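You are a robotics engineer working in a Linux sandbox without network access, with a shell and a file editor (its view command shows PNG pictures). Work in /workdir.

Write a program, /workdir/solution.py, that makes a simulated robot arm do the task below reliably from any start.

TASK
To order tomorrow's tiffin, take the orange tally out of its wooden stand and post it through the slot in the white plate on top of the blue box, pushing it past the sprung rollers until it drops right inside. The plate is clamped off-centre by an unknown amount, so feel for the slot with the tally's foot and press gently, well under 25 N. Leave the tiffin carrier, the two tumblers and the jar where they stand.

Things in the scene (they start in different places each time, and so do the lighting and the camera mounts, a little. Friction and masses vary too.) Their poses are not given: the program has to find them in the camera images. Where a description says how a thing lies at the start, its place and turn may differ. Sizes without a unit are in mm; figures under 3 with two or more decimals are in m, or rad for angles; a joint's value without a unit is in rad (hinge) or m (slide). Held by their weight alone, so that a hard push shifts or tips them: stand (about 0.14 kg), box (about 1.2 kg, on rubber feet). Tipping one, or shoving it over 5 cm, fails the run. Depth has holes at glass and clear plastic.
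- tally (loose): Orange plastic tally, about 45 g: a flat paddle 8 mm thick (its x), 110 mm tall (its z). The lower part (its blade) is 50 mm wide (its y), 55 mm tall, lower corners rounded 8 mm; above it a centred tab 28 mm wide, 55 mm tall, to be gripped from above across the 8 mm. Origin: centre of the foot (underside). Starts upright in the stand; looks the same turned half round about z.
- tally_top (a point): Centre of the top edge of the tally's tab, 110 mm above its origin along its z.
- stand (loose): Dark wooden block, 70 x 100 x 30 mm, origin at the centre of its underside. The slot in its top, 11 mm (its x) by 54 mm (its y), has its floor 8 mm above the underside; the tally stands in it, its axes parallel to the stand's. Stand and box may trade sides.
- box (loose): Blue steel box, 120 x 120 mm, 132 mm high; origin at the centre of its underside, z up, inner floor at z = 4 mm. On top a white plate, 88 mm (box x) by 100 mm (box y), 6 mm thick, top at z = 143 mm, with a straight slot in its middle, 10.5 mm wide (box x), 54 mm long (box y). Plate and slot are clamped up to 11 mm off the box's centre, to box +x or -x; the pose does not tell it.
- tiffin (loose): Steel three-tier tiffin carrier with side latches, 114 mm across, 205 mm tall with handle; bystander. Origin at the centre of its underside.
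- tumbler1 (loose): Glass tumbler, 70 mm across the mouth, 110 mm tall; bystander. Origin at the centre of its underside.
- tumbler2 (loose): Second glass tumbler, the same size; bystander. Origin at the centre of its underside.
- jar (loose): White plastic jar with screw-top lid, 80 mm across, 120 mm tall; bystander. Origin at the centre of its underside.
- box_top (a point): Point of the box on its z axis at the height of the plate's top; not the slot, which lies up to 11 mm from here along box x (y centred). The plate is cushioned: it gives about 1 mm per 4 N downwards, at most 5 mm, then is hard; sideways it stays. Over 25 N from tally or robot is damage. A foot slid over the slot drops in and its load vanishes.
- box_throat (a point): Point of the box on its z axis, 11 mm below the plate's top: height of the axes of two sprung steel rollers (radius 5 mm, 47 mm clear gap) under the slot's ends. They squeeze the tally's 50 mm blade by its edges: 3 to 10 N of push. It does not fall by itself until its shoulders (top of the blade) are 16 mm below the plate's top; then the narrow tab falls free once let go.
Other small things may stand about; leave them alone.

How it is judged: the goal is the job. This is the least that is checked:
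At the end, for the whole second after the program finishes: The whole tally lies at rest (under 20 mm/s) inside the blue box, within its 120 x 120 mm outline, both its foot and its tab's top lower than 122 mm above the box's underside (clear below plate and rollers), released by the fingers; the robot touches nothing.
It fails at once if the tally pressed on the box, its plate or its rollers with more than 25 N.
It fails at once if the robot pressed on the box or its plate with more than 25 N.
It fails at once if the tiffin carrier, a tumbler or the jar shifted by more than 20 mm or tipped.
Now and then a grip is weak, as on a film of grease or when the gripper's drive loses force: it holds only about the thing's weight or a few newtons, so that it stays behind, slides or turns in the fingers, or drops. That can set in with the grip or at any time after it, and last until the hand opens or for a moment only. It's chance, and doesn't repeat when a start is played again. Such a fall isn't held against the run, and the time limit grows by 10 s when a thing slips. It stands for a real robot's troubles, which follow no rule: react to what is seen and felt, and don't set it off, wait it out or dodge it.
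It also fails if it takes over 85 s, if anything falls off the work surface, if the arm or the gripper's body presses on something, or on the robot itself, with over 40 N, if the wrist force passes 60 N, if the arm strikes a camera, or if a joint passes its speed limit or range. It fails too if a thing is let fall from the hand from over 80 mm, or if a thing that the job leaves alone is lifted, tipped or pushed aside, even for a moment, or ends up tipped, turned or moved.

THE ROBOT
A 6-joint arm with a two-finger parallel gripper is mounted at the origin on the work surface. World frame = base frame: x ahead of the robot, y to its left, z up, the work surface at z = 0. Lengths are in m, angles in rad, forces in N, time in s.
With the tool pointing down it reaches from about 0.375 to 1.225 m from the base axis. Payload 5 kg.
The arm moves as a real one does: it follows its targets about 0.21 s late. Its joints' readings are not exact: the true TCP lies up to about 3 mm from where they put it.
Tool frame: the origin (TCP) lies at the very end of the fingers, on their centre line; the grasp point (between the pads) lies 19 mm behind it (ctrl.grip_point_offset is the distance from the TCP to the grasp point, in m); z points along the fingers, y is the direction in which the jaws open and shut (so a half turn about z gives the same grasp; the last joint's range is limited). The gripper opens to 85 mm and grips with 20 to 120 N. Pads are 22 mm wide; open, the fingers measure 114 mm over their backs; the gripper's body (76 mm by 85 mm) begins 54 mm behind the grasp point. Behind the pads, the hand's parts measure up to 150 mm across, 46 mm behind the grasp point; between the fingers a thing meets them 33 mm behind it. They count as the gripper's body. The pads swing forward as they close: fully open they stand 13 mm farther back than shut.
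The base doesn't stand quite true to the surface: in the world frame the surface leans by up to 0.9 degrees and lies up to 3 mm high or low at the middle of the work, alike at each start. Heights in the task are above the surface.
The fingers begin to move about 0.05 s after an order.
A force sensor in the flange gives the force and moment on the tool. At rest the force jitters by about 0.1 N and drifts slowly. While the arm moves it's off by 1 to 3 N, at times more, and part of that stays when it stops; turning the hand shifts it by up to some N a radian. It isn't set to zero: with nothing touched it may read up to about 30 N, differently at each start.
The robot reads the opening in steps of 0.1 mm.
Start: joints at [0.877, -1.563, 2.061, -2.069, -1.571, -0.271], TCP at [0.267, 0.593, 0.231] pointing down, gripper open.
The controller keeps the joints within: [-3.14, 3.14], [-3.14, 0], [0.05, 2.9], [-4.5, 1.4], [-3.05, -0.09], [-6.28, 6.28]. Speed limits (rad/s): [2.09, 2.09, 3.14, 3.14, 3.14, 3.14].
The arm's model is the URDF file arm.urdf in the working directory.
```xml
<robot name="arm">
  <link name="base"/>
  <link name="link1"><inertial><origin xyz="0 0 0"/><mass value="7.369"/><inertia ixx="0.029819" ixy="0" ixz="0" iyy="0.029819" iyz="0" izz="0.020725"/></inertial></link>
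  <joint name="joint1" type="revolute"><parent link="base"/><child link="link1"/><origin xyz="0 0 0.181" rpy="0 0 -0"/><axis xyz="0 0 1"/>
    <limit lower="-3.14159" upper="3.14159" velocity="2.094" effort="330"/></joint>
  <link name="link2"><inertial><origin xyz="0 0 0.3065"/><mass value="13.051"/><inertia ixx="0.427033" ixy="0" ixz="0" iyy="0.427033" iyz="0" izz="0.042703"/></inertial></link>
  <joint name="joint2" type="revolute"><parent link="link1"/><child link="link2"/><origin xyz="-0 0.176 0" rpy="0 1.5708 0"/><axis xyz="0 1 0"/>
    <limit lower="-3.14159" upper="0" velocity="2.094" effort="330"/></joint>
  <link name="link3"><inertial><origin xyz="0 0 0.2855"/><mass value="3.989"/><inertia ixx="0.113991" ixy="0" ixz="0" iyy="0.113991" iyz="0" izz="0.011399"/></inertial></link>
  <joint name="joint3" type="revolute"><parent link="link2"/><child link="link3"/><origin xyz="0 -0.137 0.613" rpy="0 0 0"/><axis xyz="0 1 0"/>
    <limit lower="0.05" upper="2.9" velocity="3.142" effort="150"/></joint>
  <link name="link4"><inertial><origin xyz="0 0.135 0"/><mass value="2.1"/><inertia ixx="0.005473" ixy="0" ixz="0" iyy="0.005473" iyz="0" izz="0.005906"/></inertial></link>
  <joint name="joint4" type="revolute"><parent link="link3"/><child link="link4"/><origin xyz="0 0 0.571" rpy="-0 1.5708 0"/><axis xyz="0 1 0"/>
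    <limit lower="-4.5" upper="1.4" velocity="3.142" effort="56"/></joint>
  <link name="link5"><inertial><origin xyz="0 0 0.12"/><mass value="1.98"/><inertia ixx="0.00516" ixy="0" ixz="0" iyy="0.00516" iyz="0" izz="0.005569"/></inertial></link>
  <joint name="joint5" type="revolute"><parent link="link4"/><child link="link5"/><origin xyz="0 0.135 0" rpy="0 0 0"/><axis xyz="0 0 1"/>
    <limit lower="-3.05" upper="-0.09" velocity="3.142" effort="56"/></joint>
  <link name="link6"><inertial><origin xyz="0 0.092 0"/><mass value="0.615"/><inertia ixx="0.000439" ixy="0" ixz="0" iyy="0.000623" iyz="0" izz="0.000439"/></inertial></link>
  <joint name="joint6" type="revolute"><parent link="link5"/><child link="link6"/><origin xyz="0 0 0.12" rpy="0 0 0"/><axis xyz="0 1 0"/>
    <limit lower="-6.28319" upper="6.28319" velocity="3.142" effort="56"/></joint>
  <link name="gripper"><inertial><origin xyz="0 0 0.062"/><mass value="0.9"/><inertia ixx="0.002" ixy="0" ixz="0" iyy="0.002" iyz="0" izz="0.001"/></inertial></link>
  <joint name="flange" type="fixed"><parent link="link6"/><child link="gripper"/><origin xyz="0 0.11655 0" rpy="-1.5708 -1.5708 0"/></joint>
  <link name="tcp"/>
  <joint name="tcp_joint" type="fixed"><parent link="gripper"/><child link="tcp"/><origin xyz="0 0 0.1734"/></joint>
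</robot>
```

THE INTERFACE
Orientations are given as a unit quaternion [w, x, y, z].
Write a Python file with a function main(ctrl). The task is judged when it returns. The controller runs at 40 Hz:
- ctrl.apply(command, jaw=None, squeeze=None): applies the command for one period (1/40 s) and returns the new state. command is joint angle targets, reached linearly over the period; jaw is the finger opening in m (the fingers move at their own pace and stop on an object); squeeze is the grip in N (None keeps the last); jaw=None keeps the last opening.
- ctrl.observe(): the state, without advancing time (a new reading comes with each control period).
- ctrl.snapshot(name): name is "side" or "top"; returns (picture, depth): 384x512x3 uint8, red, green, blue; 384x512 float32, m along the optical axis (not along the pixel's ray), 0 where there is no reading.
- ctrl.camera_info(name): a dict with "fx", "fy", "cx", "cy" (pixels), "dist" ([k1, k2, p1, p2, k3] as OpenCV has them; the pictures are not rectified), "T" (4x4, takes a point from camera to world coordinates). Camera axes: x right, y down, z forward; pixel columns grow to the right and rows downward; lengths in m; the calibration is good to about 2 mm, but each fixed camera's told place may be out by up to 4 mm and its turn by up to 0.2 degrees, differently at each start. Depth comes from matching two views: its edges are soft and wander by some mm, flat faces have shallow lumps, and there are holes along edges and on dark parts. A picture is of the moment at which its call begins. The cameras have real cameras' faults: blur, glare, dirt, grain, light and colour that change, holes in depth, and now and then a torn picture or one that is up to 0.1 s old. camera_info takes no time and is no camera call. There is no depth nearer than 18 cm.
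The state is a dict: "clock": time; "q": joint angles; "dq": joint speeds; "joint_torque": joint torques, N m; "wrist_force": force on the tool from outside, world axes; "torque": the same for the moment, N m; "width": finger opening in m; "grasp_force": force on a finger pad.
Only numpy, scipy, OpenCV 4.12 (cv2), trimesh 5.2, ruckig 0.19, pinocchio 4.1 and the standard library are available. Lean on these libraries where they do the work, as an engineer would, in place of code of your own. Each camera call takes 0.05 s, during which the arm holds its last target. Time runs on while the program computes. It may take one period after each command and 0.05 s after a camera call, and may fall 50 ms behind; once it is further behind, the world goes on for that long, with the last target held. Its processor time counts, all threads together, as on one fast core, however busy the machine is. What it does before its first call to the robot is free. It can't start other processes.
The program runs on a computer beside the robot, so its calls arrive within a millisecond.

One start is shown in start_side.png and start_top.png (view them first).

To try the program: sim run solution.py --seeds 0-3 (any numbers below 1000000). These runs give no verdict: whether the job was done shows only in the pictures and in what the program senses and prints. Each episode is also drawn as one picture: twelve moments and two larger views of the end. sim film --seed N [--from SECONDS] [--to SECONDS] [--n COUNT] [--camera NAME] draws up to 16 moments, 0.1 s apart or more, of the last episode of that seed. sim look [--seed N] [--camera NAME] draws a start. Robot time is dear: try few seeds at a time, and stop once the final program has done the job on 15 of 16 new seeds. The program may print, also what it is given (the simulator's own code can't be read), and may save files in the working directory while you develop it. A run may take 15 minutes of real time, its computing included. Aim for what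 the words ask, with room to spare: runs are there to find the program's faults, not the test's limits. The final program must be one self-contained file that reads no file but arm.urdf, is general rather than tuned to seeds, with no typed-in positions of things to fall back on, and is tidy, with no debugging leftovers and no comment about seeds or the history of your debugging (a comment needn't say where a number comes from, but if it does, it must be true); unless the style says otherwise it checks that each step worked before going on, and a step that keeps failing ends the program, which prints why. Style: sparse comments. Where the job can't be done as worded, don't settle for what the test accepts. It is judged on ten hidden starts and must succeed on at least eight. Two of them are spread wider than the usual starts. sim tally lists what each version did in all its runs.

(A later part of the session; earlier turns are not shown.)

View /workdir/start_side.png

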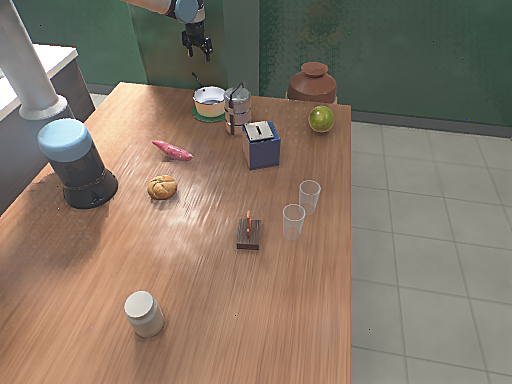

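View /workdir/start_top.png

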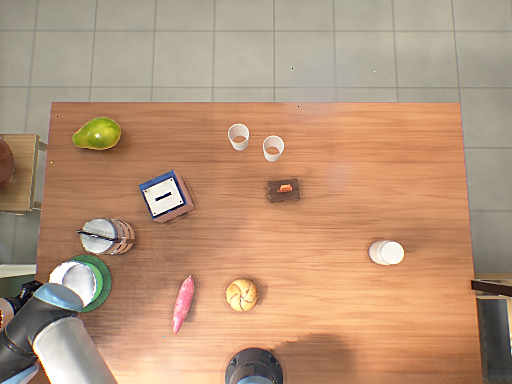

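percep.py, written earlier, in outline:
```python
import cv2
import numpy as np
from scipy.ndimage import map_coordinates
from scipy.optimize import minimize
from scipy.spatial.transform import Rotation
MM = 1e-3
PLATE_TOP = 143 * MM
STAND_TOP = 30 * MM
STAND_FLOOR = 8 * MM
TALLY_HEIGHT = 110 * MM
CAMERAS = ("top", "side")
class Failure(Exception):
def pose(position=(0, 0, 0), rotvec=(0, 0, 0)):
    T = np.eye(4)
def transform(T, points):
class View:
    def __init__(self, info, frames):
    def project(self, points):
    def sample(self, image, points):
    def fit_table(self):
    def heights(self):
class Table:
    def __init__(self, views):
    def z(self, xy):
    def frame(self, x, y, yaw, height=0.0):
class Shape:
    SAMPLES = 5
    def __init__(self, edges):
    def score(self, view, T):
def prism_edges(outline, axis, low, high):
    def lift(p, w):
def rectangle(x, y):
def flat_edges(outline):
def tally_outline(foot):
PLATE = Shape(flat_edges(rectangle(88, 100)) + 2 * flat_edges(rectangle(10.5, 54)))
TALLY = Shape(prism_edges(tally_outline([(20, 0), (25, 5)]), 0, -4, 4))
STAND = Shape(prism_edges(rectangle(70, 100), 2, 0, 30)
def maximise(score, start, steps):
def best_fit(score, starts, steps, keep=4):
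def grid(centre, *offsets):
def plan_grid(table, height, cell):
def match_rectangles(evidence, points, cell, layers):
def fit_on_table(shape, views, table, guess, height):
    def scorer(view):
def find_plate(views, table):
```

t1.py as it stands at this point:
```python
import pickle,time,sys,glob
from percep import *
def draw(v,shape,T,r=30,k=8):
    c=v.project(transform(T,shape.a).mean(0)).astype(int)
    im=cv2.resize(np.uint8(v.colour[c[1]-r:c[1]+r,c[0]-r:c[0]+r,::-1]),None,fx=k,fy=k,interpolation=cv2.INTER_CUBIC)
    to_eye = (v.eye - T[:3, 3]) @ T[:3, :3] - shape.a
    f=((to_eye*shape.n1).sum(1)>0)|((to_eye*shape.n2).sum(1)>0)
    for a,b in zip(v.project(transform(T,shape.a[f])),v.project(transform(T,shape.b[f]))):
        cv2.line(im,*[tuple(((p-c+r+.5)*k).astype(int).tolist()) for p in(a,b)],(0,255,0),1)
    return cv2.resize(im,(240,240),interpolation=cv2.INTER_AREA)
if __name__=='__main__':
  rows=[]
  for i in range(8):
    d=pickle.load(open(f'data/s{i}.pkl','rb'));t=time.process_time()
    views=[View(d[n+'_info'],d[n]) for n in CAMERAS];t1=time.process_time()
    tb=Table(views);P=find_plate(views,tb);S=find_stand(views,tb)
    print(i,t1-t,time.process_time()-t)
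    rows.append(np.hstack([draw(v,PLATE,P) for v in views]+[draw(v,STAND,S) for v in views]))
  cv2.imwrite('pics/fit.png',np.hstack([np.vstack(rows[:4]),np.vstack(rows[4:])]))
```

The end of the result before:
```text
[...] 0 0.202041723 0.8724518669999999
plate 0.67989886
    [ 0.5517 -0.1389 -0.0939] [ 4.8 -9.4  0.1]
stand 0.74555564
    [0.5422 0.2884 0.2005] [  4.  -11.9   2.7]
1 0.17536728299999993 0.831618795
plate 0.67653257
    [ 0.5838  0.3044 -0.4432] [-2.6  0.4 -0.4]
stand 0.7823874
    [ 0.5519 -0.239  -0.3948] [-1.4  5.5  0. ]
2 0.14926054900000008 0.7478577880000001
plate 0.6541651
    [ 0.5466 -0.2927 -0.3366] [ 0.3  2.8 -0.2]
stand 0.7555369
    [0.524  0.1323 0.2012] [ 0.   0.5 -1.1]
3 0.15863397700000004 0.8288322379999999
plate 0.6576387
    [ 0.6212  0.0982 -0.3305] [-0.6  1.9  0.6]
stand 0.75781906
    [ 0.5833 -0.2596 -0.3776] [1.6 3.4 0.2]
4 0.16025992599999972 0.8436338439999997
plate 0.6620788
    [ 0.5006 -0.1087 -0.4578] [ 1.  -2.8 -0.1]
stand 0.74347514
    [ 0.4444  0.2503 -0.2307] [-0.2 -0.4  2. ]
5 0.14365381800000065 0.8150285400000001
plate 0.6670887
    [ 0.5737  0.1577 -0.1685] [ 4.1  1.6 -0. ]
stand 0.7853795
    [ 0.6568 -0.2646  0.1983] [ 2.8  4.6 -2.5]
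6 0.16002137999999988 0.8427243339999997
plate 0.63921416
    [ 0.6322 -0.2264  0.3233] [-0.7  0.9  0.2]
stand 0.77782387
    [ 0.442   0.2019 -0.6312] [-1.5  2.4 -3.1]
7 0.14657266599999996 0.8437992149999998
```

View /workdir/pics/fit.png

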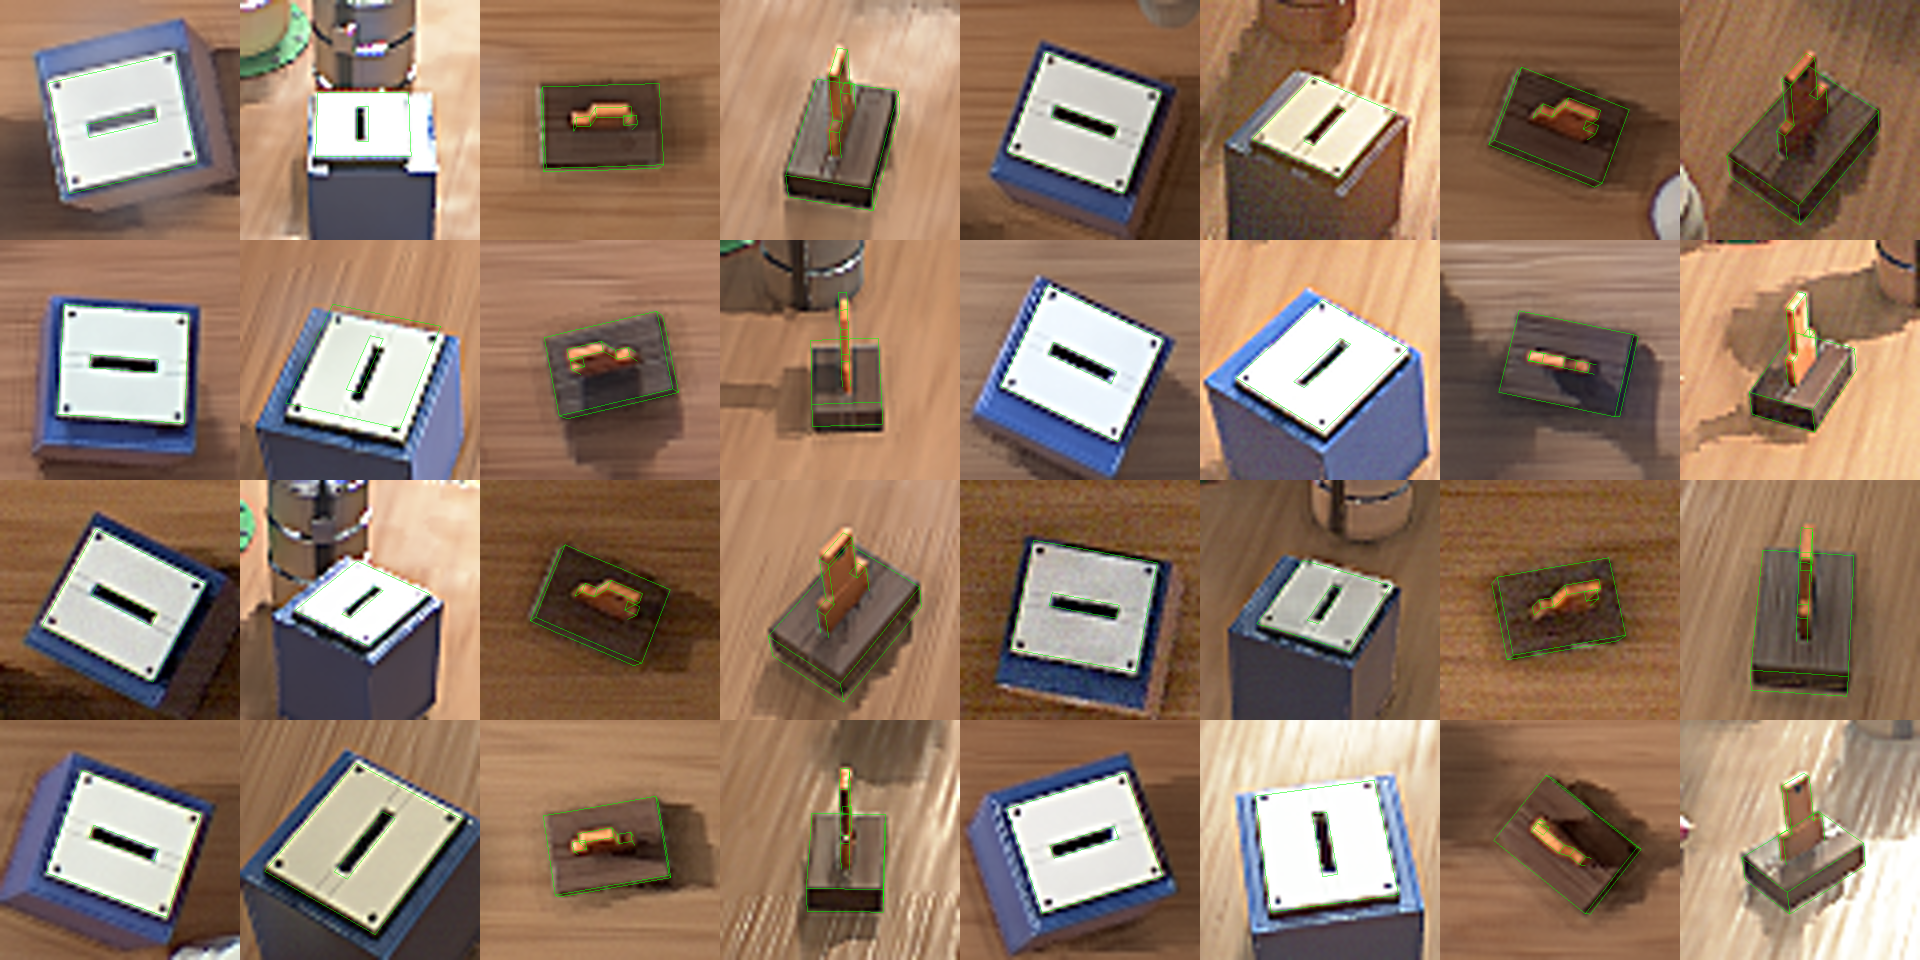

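```bash
cd /workdir; cat > proto_tail.py <<'E'

import pinocchio as pin, pickle
DT=1/40
GRIP=np.array([[0,1,0,0],[1,0,0,0],[0,0,-1,88*MM],[0,0,0,1.]])
class Arm:
    def __init__(s,ctrl):
        s.model=pin.buildModelFromUrdf('arm.urdf');s.data=s.model.createData();s.tcp=s.model.getFrameId('tcp')
        s.ctrl=ctrl;s.state=ctrl.observe();s.q=np.array(s.state['q']);s.target=s.fk(s.q);s.log=[];s.tag='';s.zero=np.zeros(3)
    def fk(s,q):
        pin.framesForwardKinematics(s.model,s.data,q);return s.data.oMf[s.tcp].homogeneous.copy()
    def ik(s,T,q):
        for _ in range(20):
            e=pin.log6(pin.SE3(np.linalg.inv(s.fk(q))@T)).vector
            if np.linalg.norm(e)<1e-6:break
            q=q+np.linalg.solve(pin.computeFrameJacobian(s.model,s.data,q,s.tcp),e)
        return q
    def step(s,T=None,**k):
        if T is not None: s.q=s.ik(T,s.q);s.target=T
        s.state=st=s.ctrl.apply(s.q,**k)
        s.log.append((s.tag,st['clock'],s.target,s.fk(np.array(st['q'])),st['wrist_force'],st['torque'],st['width'],st['grasp_force']))
    def wait(s,t,**k):
        for _ in range(round(t/DT)):s.step(**k)
    def tare(s):
        f=[]
        for _ in range(10): s.step();f.append(s.state['wrist_force'])
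        s.zero=np.mean(f,0)
    def F(s): return s.state['wrist_force']-s.zero
    def move(s,T,v=.35,**k):
        A=s.target;d=T[:3,3]-A[:3,3];r=pin.log3(T[:3,:3]@A[:3,:3].T)
        n=int(max(.4,1.6*np.linalg.norm(d)/v,1.6*np.linalg.norm(r)/1.5,np.sqrt(6*np.linalg.norm(d)/1.2))/DT)
        for i in range(1,n+1):
            u=i/n;u=u*u*(3-2*u);B=pose(rotvec=r*u)@A;B[:3,3]=A[:3,3]+d*u;s.step(B,**k)
    def look(s,n,k=5):
        fr=[s.ctrl.snapshot(n) for _ in range(k)];return fr
def main(ctrl):
    a=Arm(ctrl);D={}
    for n in CAMERAS: D[n]=a.look(n,7);D[n+'_info']=ctrl.camera_info(n)
    views=[View(D[n+'_info'],D[n]) for n in CAMERAS]
    tb=Table(views);P=find_plate(views,tb);S=find_stand(views,tb);D['P']=P;D['S']=S
    print(a.target.round(2),ctrl.observe()['clock'])
    G=GRIP
    if (S@G)[:3,1]@a.target[:3,1]<0:G=pose(rotvec=(0,0,np.pi))@G
    D['G']=G
    a.tag='app';a.move(pose((0,0,.08))@a.target,jaw=.04)
    a.move(S@pose((0,0,.2))@G);a.move(S@pose((0,0,.045))@G);a.wait(.4);a.tare()
    a.tag='down';a.move(S@pose((0,0,.008))@G,.06);a.wait(.4)
    a.tag='close';a.wait(1,jaw=0,squeeze=60)
    a.tag='lift';a.move(S@pose((0,0,.045))@G,.06);a.wait(.6);a.move(S@pose((0,0,.18))@G)
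    a.tag='carry'
    eye=views[1].eye;c=P[:3,3];ray=(eye-c)/(eye-c)[2];b=c+ray*.06
    yaw=np.arctan2(ray[1],ray[0])+np.pi
    I=pose(b-[0,0,.028],(0,0,yaw-.4))
    a.move(I@G);a.wait(.5);D['I']=I;D['insp']=a.look('side');D['insp_top']=a.look('top')
    at=lambda p:P@pose(np.array(p)*MM)@G
    a.move(at([-13,0,25]));a.move(at([-13,0,10]));a.wait(.5);a.tare()
    up=P[:3,2];p=np.array([-13,0,10.]);a.tag='touch'
    while a.F()@up<2 and p[2]>-10: p[2]-=6*DT;a.step(at(p))
    now=lambda:(np.linalg.inv(P)@a.fk(np.array(a.state['q']))@np.linalg.inv(G))[:3,3]/MM
    z0=now()[2]+(a.F()@up)/4;print('z0',z0);p[2]=z0-1.2;a.step(at(p));a.wait(.8);print(a.F())
    D['touch']=a.look('side')
    a.tag='slide';L=a.F()@up
    while a.F()@up>L*.4 and p[0]<12: p[0]+=4*DT;a.step(at(p))
    p[0]=now()[0]+.8;print('slot',p);a.step(at(p));a.wait(.6)
    a.tag='in'
    while np.linalg.norm(a.F())<5 and p[2]>z0-9: p[2]-=6*DT;a.step(at(p))
    a.wait(.6);print(p,a.F())
    if p[2]<z0-8:
      for ax in(0,1):
        e=[]
        for sg in(1,-1):
            a.tag='probe%d%d'%(ax,sg);q=p.copy();a.tare()
            while abs(a.F()@P[:3,ax])<1.5 and abs(q[ax]-p[ax])<7: q[ax]+=sg*3*DT;a.step(at(q))
            e.append(now()[ax]);a.step(at(p));a.wait(.5)
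        print(ax,e);p[ax]=np.mean(e);a.step(at(p));a.wait(.5)
      a.tare();a.tag='push'
      while np.linalg.norm(a.F())<16 and p[2]>z0-77: p[2]-=15*DT;a.step(at(p))
      a.wait(.6);print(p,a.F())
      a.tag='open';a.wait(1,jaw=.03);D['rel']=a.look('side');a.move(at(p+[0,0,100]));a.wait(1)
    D['log']=a.log
    pickle.dump(D,open('data/p_%.4f.pkl'%D['top_info']['T'][0][3],'wb'))
E
cat percep.py proto_tail.py > proto.py; sim run proto.py --seeds 0-2; ls pics
```

```text
seed 0: ran (40.68 s, 0.57 s of it while the program computed)
  peaks (forces smoothed over 0.04 s; joint_speed as a share of its limit): {'wrist_N': 5.14, 'joint_speed': 0.49}
  printed:
    plate 0.4357421
        [0.5372 0.2565 0.2313] [-4.7 -2.9 -1.1]
    stand 0.81646514
        [ 0.5556 -0.1247  0.0298] [-4.   1.5 -1.1]
    [[ 0.41  0.91  0.    0.27]
     [ 0.91 -0.41  0.    0.59]
     [ 0.    0.   -1.    0.23]
     [ 0.    0.    0.    1.  ]] 1.275
    z0 -0.17097632828410603
    [-0.67726184 -0.35758535  3.42198691]
    slot [-2.61171518  0.         -1.37097633]
    [-2.61171518  0.         -9.17097633] [ 0.61128856 -2.07202487  0.10055887]
    0 [np.float64(-0.7103756788389473), np.float64(-3.782176290221223)]
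    1 [np.float64(0.24036497521301245), np.float64(-0.42348770847657663)]
    [ -2.24627598  -0.09156137 -77.42097633] [-0.29402634  1.39977756  0.5200831 ]
seed 1: ran (46.37 s, 0.72 s of it while the program computed)
  peaks (forces smoothed over 0.04 s; joint_speed as a share of its limit): {'wrist_N': 2.78, 'joint_speed': 0.47}
  printed:
    plate 0.6778578
        [ 0.5517 -0.1388 -0.0936] [ 4.8 -9.6 -0.1]
    stand 0.7383116
        [0.5424 0.2883 0.1935] [  3.7 -11.8   3.1]
    [[ 0.41  0.91  0.    0.27]
     [ 0.91 -0.41  0.    0.59]
     [ 0.    0.   -1.    0.23]
     [ 0.    0.    0.    1.  ]] 1.4167
    z0 -8.790384490073526
    [ 0.38520996 -0.20917357  0.2497062 ]
    slot [-12.19940745   0.          -9.99038449]
    [-12.19940745   0.         -17.94038449] [0.49380027 0.23526661 0.57481229]
    0 [np.float64(-5.76430781264169), np.float64(-18.634815270948444)]
    1 [np.float64(6.435254256272572), np.float64(-6.435109410761687)]
    [-1.21995615e+01  7.24227554e-05 -8.58153845e+01] [ 0.25915611 -0.04162345  0.6807535 ]
seed 2: ran (42.52 s, 0.47 s of it while the program computed)
  peaks (forces smoothed over 0.04 s; joint_speed as a share of its limit): {'wrist_N': 7.25, 'joint_speed': 0.47}
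  printed:
    plate 0.67788815
        [ 0.5837  0.3043 -0.4449] [-2.6  0.  -0.2]
    stand 0.7812377
        [ 0.5517 -0.239  -0.3981] [-1.2  5.3  0.4]
    [[ 0.41  0.91  0.    0.27]
     [ 0.91 -0.41  0.    0.59]
     [ 0.    0.   -1.    0.23]
     [ 0.    0.    0.    1.  ]] 1.1667
    z0 0.01984812292944793
    [-1.39279411  0.0501601   3.40016665]
    slot [-1.15246205  0.         -1.18015188]
    [-1.15246205  0.         -8.98015188] [-1.90300086 -4.17507561  1.30050674]
    0 [np.float64(-0.8025286710885632), np.float64(-2.4746929124901746)]
    1 [np.float64(0.7682147649171424), np.float64(-0.6754487102298685)]
    [-1.63861079e+00  4.63830273e-02 -7.72301519e+01] [1.98251335 3.11626219 0.19649248]
seed 0 drawn, picture: /workdir/pics/film_11_0.png
seed 1 drawn, picture: /workdir/pics/film_11_1.png
seed 2 drawn, picture: /workdir/pics/film_11_2.png
3 run
all_side.png
all_top.png
film_11_0.png
film_11_1.png
film_11_2.png
fit.png
h.png
z_box.png
z_stand.png
```

View /workdir/pics/film_11_1.png

```bash
cd /workdir; ls data; cat > plot.py <<'E'
import pickle,sys,numpy as np,cv2
def plot(t,series,tags,out,W=1900,H=190):
    ims=[]
    for name,Y in series:
        Y=np.array(Y).reshape(len(t),-1);im=np.full((H,W,3),255,np.uint8);lo,hi=Y.min(),Y.max()+1e-9
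        X=lambda x:50+(x-t[0])/(t[-1]-t[0])*(W-60);F=lambda y:H-12-(y-lo)/(hi-lo)*(H-24)
        for v in np.linspace(lo,hi,5):
            cv2.line(im,(50,int(F(v))),(W,int(F(v))),(230,230,230));cv2.putText(im,'%.3g'%v,(0,int(F(v))+4),0,.4,(0,0,0))
        for i in range(len(t)):
            if i==0 or tags[i]!=tags[i-1]: cv2.line(im,(int(X(t[i])),0),(int(X(t[i])),H),(190,190,190));cv2.putText(im,tags[i]+' %.0f'%t[i],(int(X(t[i])),10),0,.4,(0,0,0))
        for k in range(Y.shape[1]): cv2.polylines(im,[np.c_[X(t),F(Y[:,k])].astype(np.int32)],False,[(0,0,255),(0,160,0),(255,0,0)][k])
        cv2.putText(im,name,(60,30),0,.6,(0,0,0));ims.append(im)
    cv2.imwrite(out,np.vstack(ims))
if __name__=='__main__':
    D=pickle.load(open(sys.argv[1],'rb'));L=D['log'];L=[l for l in L if float(sys.argv[2])<l[1]<float(sys.argv[3])]
    tags,t,T,M,F,Q,w,g=zip(*L);R=D['P'][:3,:3]
    pos=np.array([(np.linalg.inv(D['P'])@m@np.linalg.inv(D['G']))[:3,3]*1e3 for m in M])
    plot(np.array(t),[('F',(np.array(F)-F[0])@R),('M',(np.array(Q)-Q[0])@R),('xy',np.clip(pos[:,:2],-20,20)),('z',np.clip(pos[:,2],-90,30)),('w',np.clip(np.array(w)*1e3,0,12)),('g',g)],tags,sys.argv[4])
E
python3 plot.py data/p_0.3881.pkl 0 99 pics/a.png;python3 plot.py data/p_0.3728.pkl 0 99 pics/b.png;python3 plot.py data/p_0.3825.pkl 16 99 pics/c.png
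```

View /workdir/pics/a.png

View /workdir/pics/b.png

View /workdir/pics/c.png

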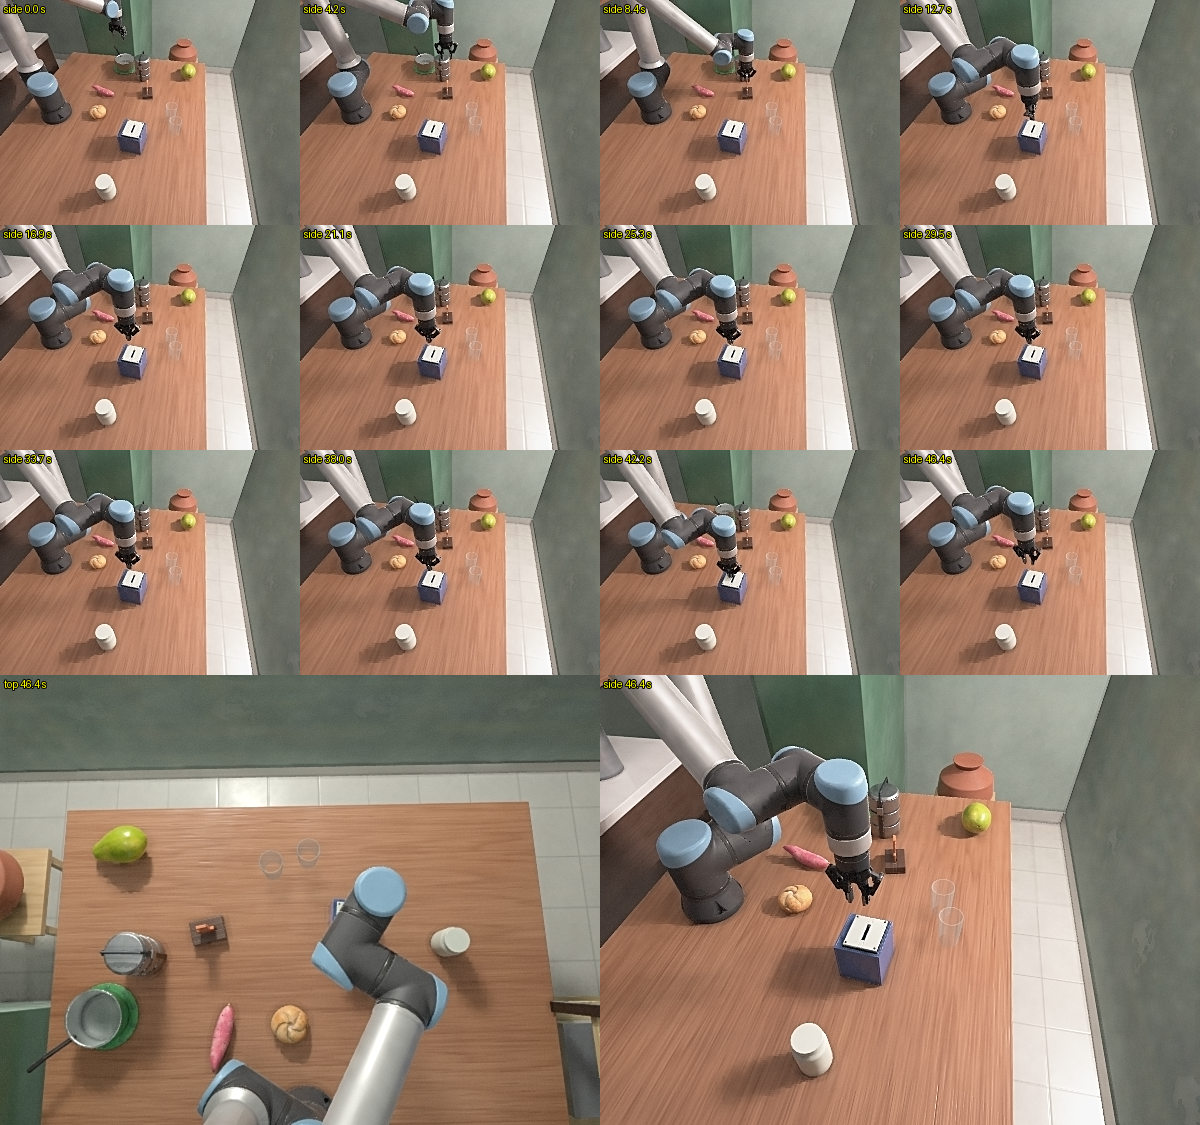

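```text
p_0.3728.pkl
p_0.3825.pkl
p_0.3881.pkl
s0.pkl
s1.pkl
s2.pkl
s3.pkl
s4.pkl
s5.pkl
s6.pkl
s7.pkl
```

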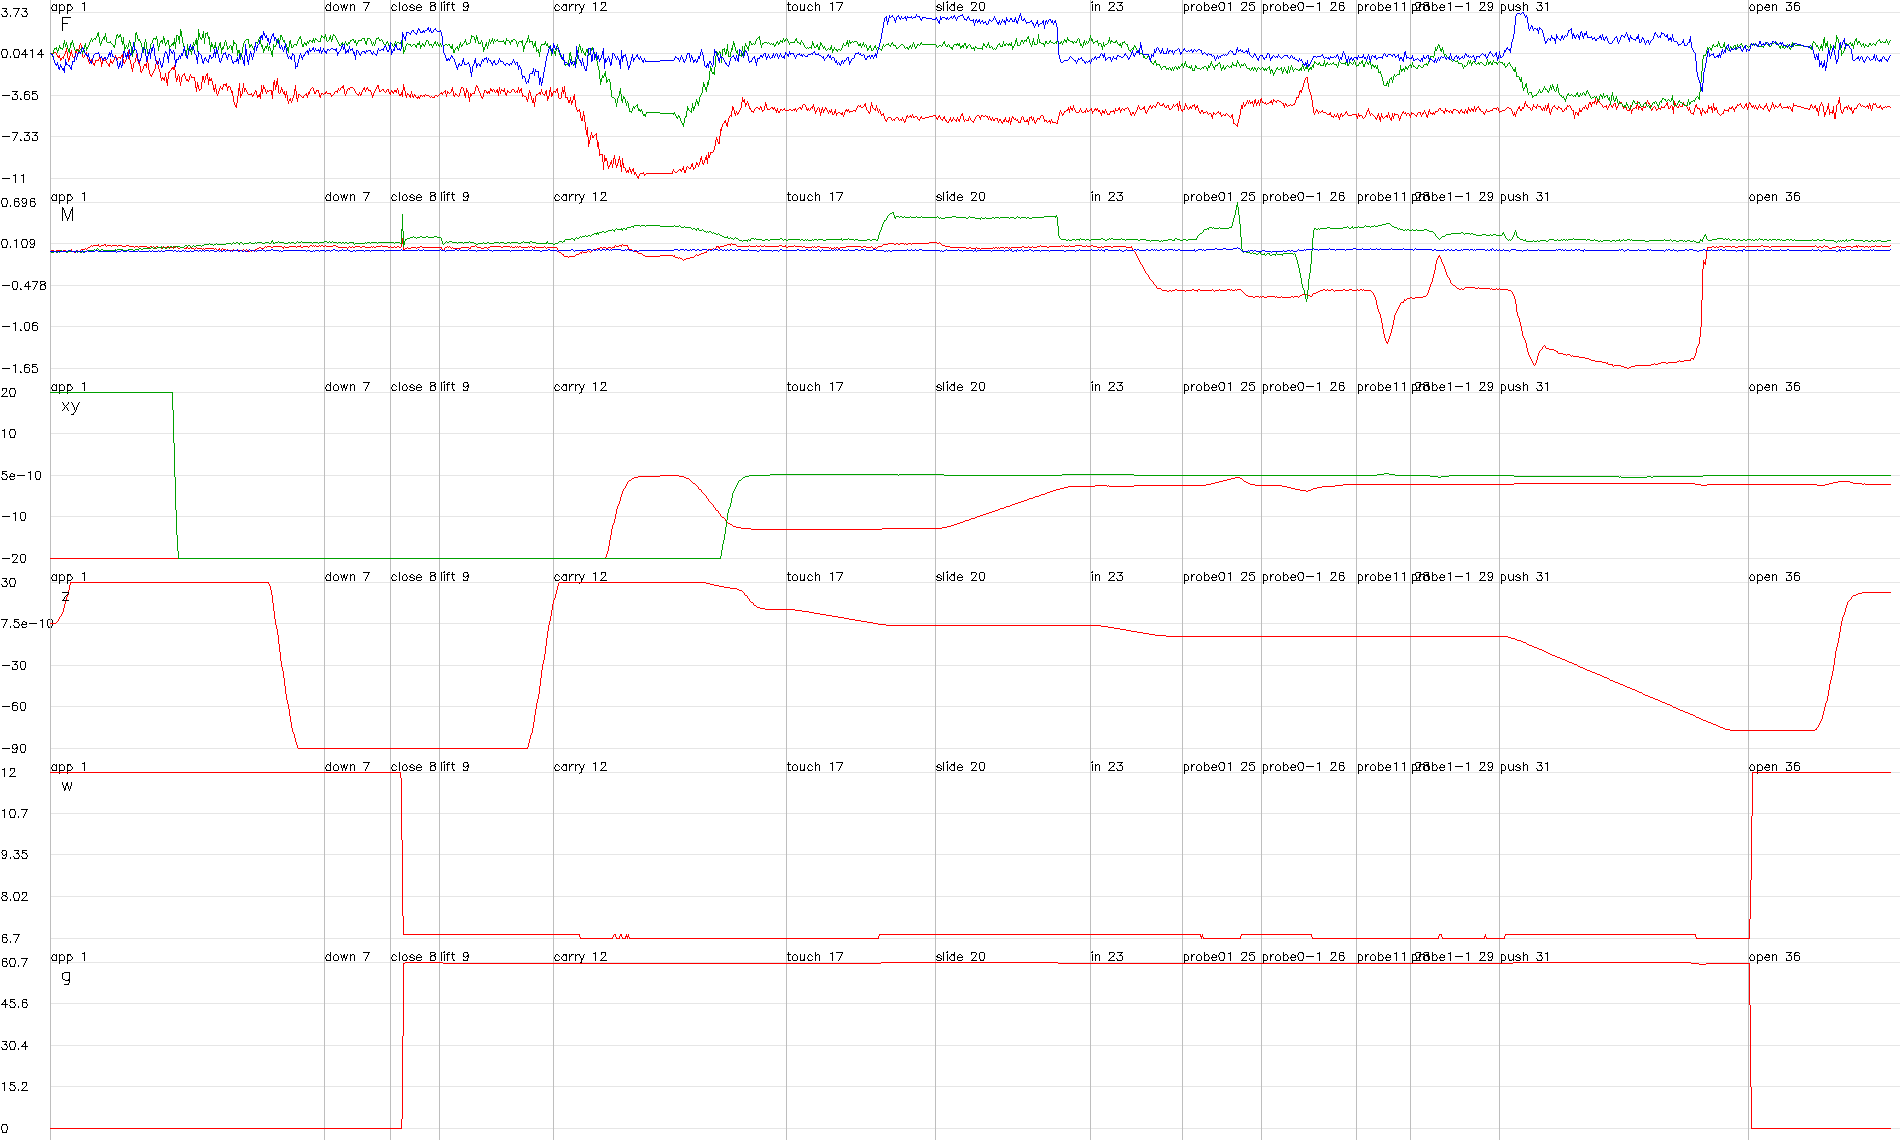

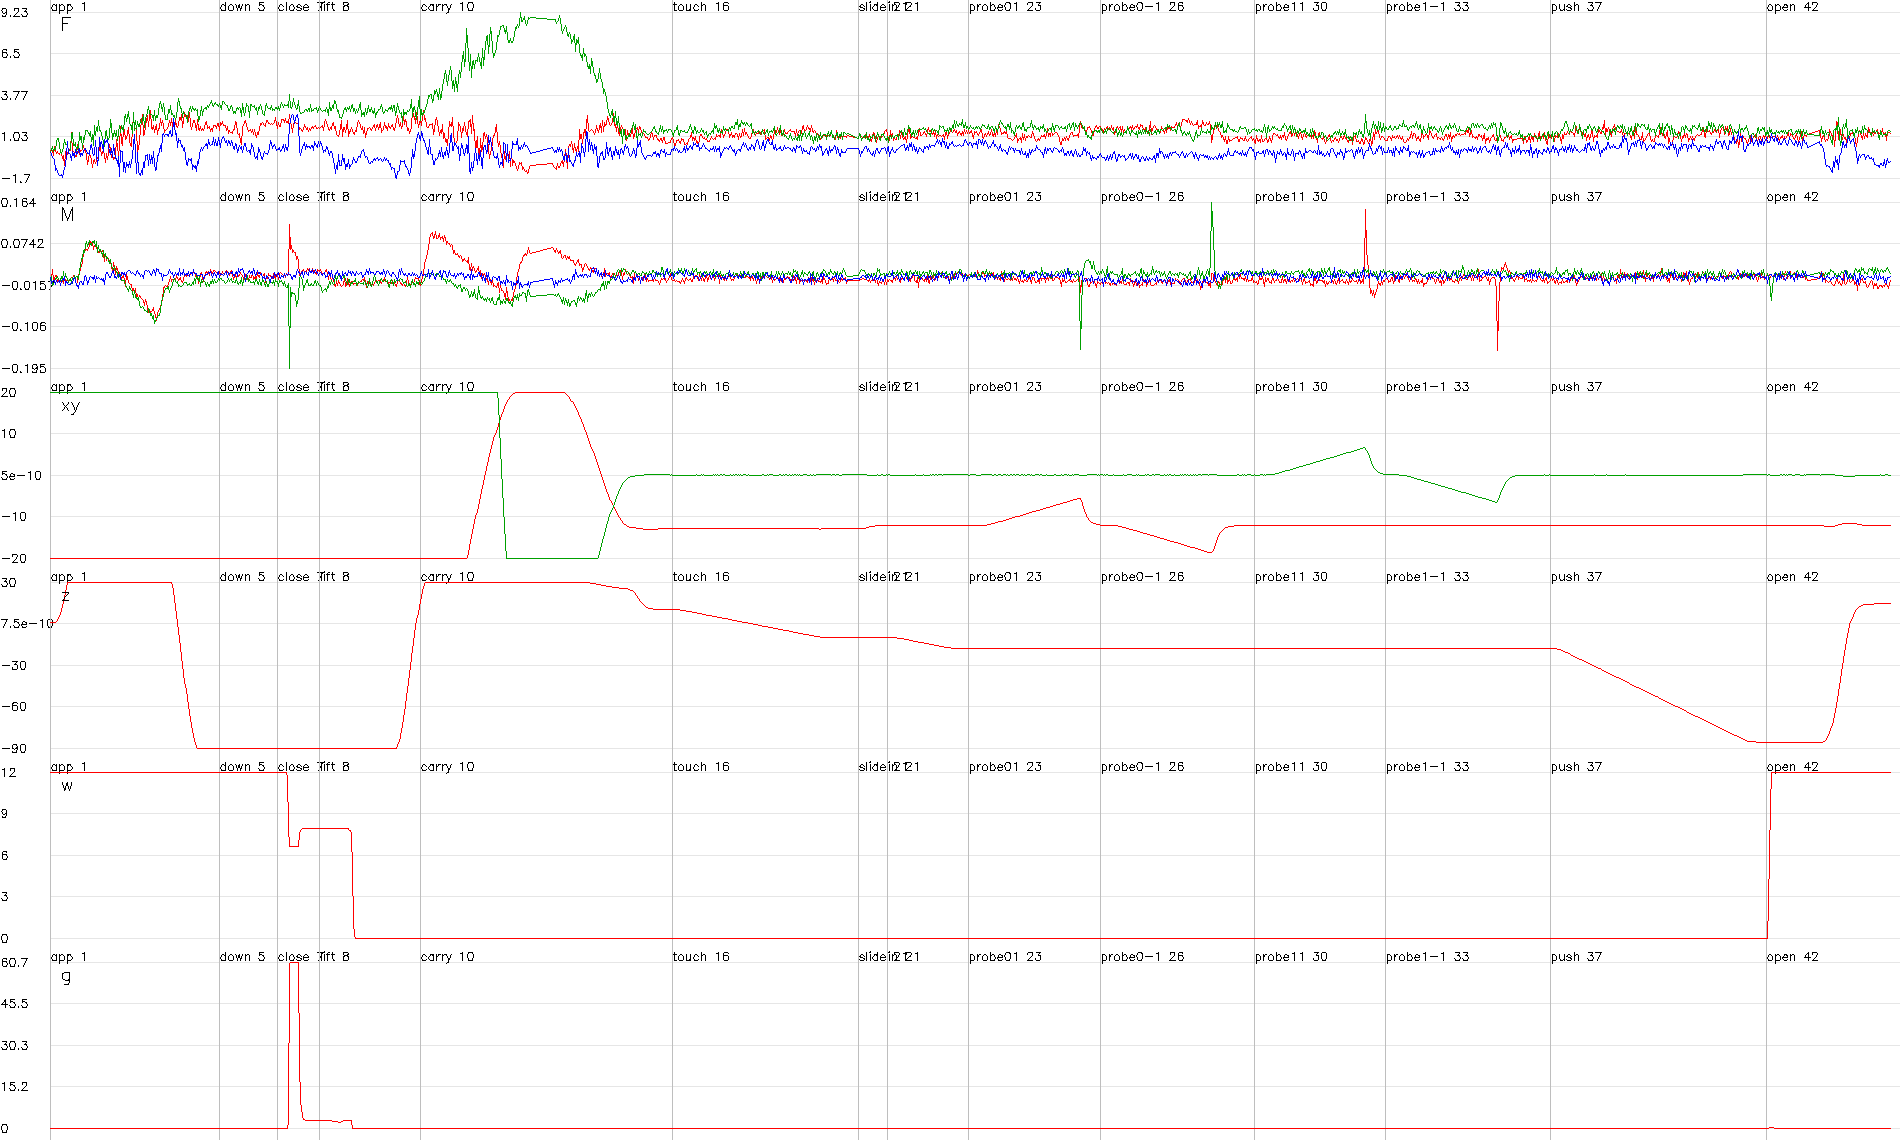

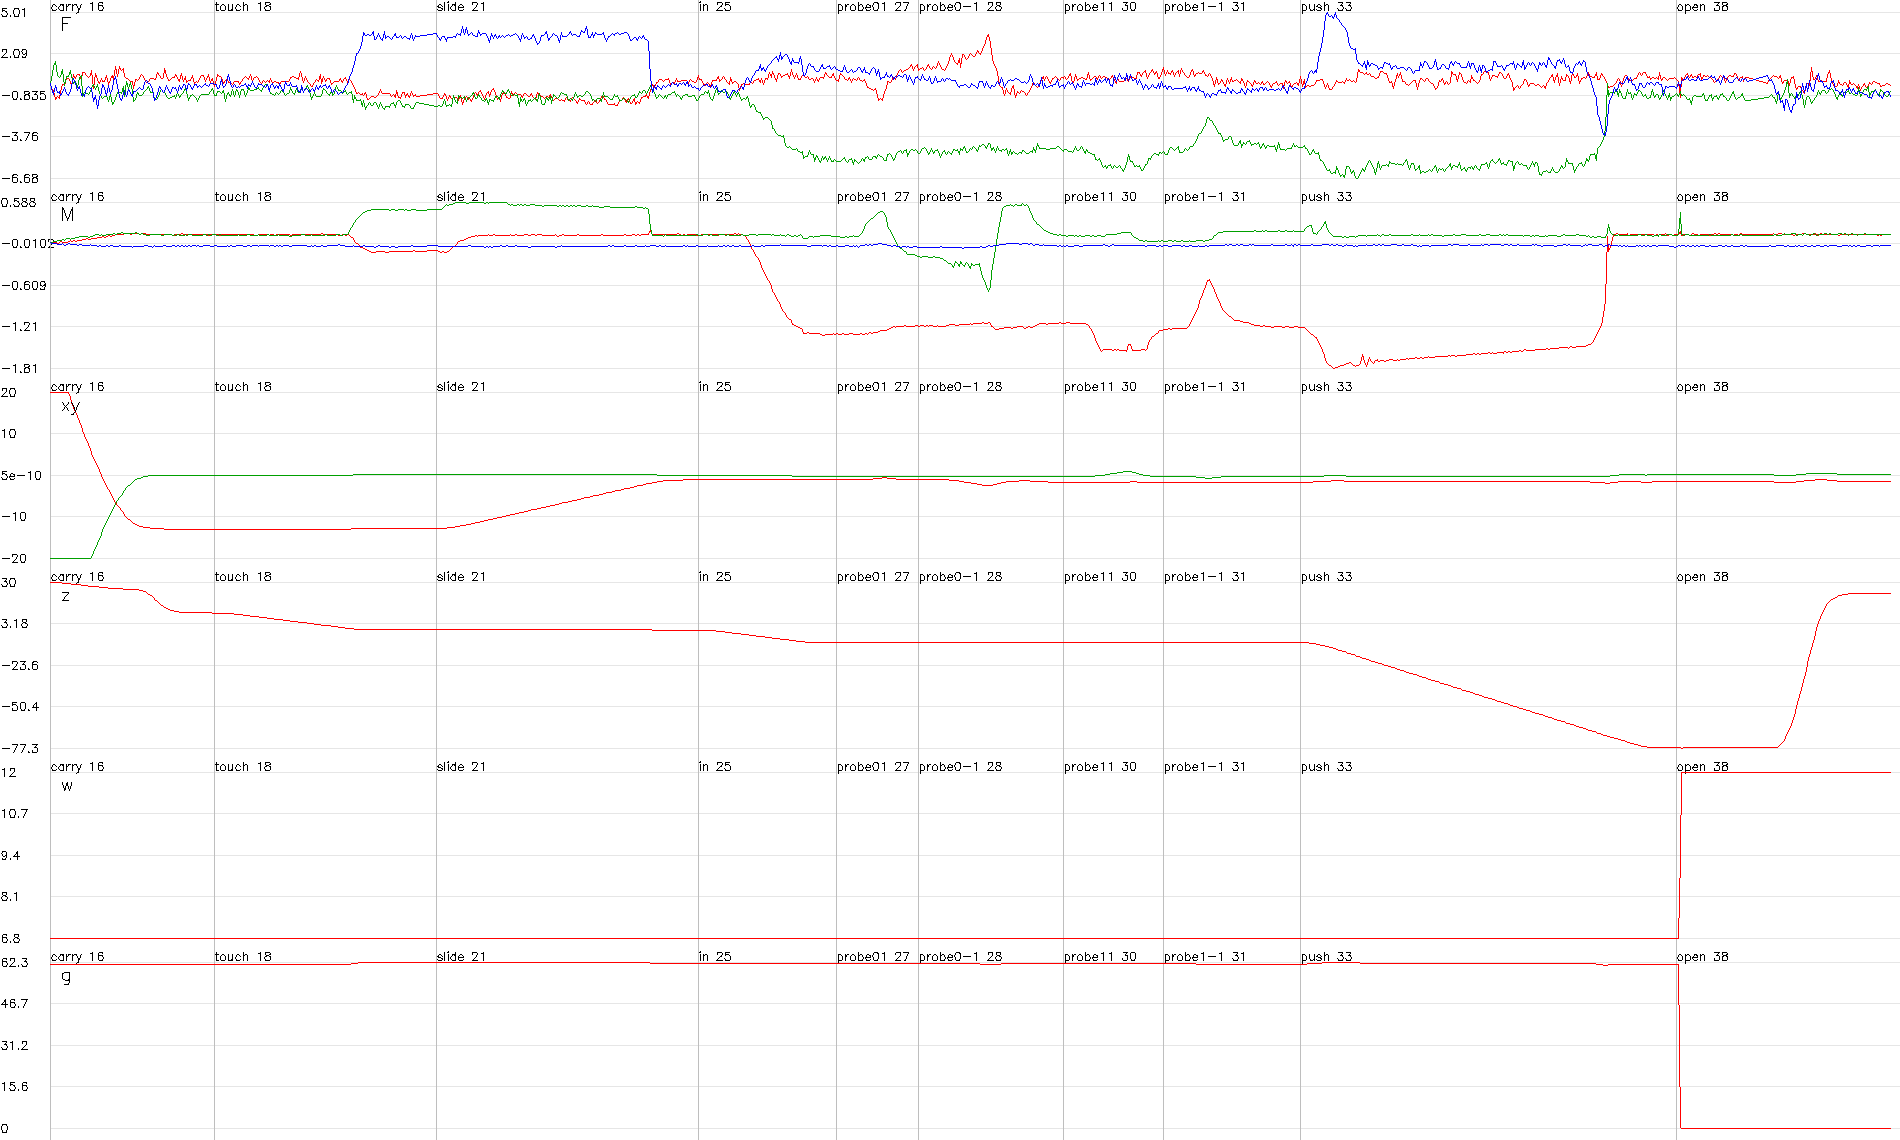

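```bash
cd /workdir; cat > t2.py <<'E'
import pickle
from percep import *
from t1 import draw
rows=[]
for f in('0.3881','0.3825'):
    D=pickle.load(open(f'data/p_{f}.pkl','rb'))
    L=[l for l in D['log'] if l[0]=='touch'][-1];T=L[3]@np.linalg.inv(D['G'])
    row=[]
    for k,TT in(('insp',D['I']),('touch',T),('rel',D['P'])):
        v=View(D['side_info'],D[k]);c=v.project(TT[:3,3]).astype(int)
        row.append(cv2.resize(np.uint8(v.colour[c[1]-45:c[1]+25,c[0]-35:c[0]+35,::-1]),None,fx=7,fy=7,interpolation=cv2.INTER_CUBIC))
    rows.append(np.hstack(row))
cv2.imwrite('pics/a.png',np.vstack(rows))
E
python3 t2.py
```

View /workdir/pics/a.png

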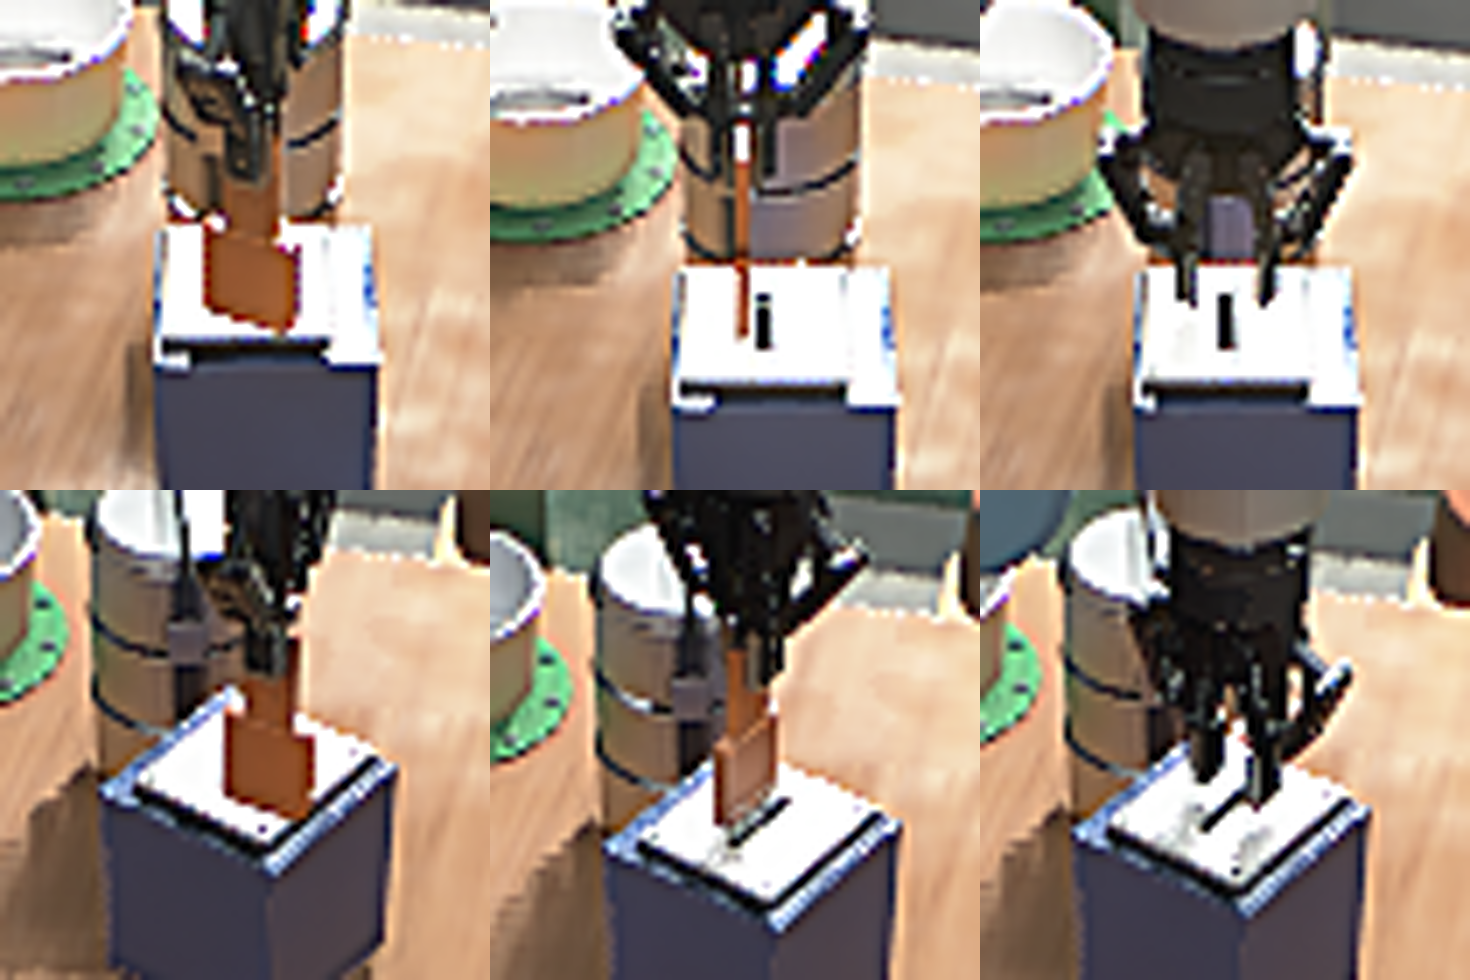

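```bash
cd /workdir; python3 - <<'E'
import pickle,numpy as np
for f in('0.3881','0.3825'):
    D=pickle.load(open(f'data/p_{f}.pkl','rb'))
    L=[l for l in D['log'] if l[0] in('in','probe01','probe0-1','probe11','probe1-1')]
    F=np.array([l[4] for l in L]);M=np.array([l[5] for l in L]);F-=F[:10].mean(0);M-=M[:10].mean(0)
    print(1/np.polyfit(M[:,0],F[:,1],1)[0],1/np.polyfit(M[:,1],F[:,0],1)[0])
    L=[l for l in D['log'] if l[0]=='push'];print([(round(l[3][2,3]*1e3-143-88),round(l[4][2]-L[0][4][2],1)) for l in L[::6]])
    L=[l for l in D['log'] if l[0]=='close'];print([round(l[6]*1e3,1) for l in L[:16]])
E
cat > head.py <<'E'
"""Take the tally from its stand and post it through the slot of the blue box."""
import cv2
import numpy as np
import pinocchio as pin
from scipy.interpolate import CubicSpline
from scipy.optimize import minimize
from scipy.spatial import cKDTree

cv2.setNumThreads(1)

MM = 1e-3
DT = 1 / 40
CAMERAS = ("top", "side")
PLATE_TOP = 143 * MM
STAND_TOP = 30 * MM
STAND_FLOOR = 8 * MM
TIFFIN_HEIGHT = 205 * MM
TUMBLER_HEIGHT = 110 * MM
FLANGE_TO_TCP = 173.4 * MM
PLATE_STIFFNESS = 3.5 / MM
SQUEEZE = 80.0
GRIP_HEIGHT = 88 * MM  # fingertips above the tally's foot
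POSTED_DEPTH = 77 * MM  # foot below the plate's top, shoulders past the rollers
TRAVEL_HEIGHT = 330 * MM


class Failure(Exception):
    """The job cannot go on."""


class Dropped(Exception):
    """The fingers no longer hold the tally."""


class Unreachable(Failure):
    pass


E
python3 - <<'E'
s=open('/workdir/percep.py').read()
s=s[s.index('def pose('):]
open('/workdir/vis.py','w').write(s)
E
```

```text
0.3502817057968848 -0.31298377978868674
[(-8, np.float64(0.0)), (-8, np.float64(0.3)), (-10, np.float64(1.8)), (-11, np.float64(3.3)), (-14, np.float64(2.2)), (-16, np.float64(1.9)), (-18, np.float64(1.4)), (-20, np.float64(0.9)), (-23, np.float64(1.2)), (-25, np.float64(1.4)), (-27, np.float64(1.2)), (-29, np.float64(1.0)), (-32, np.float64(1.8)), (-34, np.float64(1.3)), (-36, np.float64(1.1)), (-38, np.float64(0.8)), (-41, np.float64(1.2)), (-43, np.float64(1.3)), (-45, np.float64(1.4)), (-48, np.float64(1.2)), (-50, np.float64(0.9)), (-52, np.float64(1.0)), (-54, np.float64(1.3)), (-57, np.float64(1.4)), (-59, np.float64(0.9)), (-61, np.float64(0.6)), (-63, np.float64(0.8)), (-66, np.float64(-0.2)), (-68, np.float64(-3.6)), (-70, np.float64(-0.4)), (-72, np.float64(-0.4)), (-75, np.float64(0.0)), (-76, np.float64(0.3)), (-76, np.float64(0.3)), (-76, np.float64(0.0))]
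[40.0, 40.0, 37.6, 34.1, 30.5, 26.7, 23.0, 19.2, 15.4, 11.7, 8.0, 6.8, 6.8, 6.8, 6.8, 6.8]
0.32417379314876066 -0.34899870422319457
[(-9, np.float64(0.0)), (-9, np.float64(1.6)), (-11, np.float64(3.6)), (-13, np.float64(5.2)), (-15, np.float64(4.6)), (-17, np.float64(3.1)), (-20, np.float64(1.6)), (-22, np.float64(1.8)), (-24, np.float64(2.0)), (-26, np.float64(1.7)), (-29, np.float64(1.8)), (-31, np.float64(2.1)), (-33, np.float64(1.7)), (-35, np.float64(2.0)), (-38, np.float64(1.9)), (-40, np.float64(1.8)), (-42, np.float64(1.7)), (-44, np.float64(1.5)), (-47, np.float64(1.9)), (-49, np.float64(1.9)), (-51, np.float64(1.9)), (-53, np.float64(1.9)), (-56, np.float64(1.9)), (-58, np.float64(2.0)), (-60, np.float64(2.4)), (-62, np.float64(1.8)), (-65, np.float64(2.1)), (-67, np.float64(-0.3)), (-70, np.float64(-2.1)), (-71, np.float64(0.5)), (-74, np.float64(0.8)), (-76, np.float64(0.7)), (-77, np.float64(0.8)), (-77, np.float64(0.6)), (-77, np.float64(0.5))]
[40.0, 40.0, 37.6, 34.1, 30.5, 26.7, 23.0, 19.2, 15.4, 11.7, 8.2, 6.8, 6.8, 6.8, 6.8, 6.8]
```

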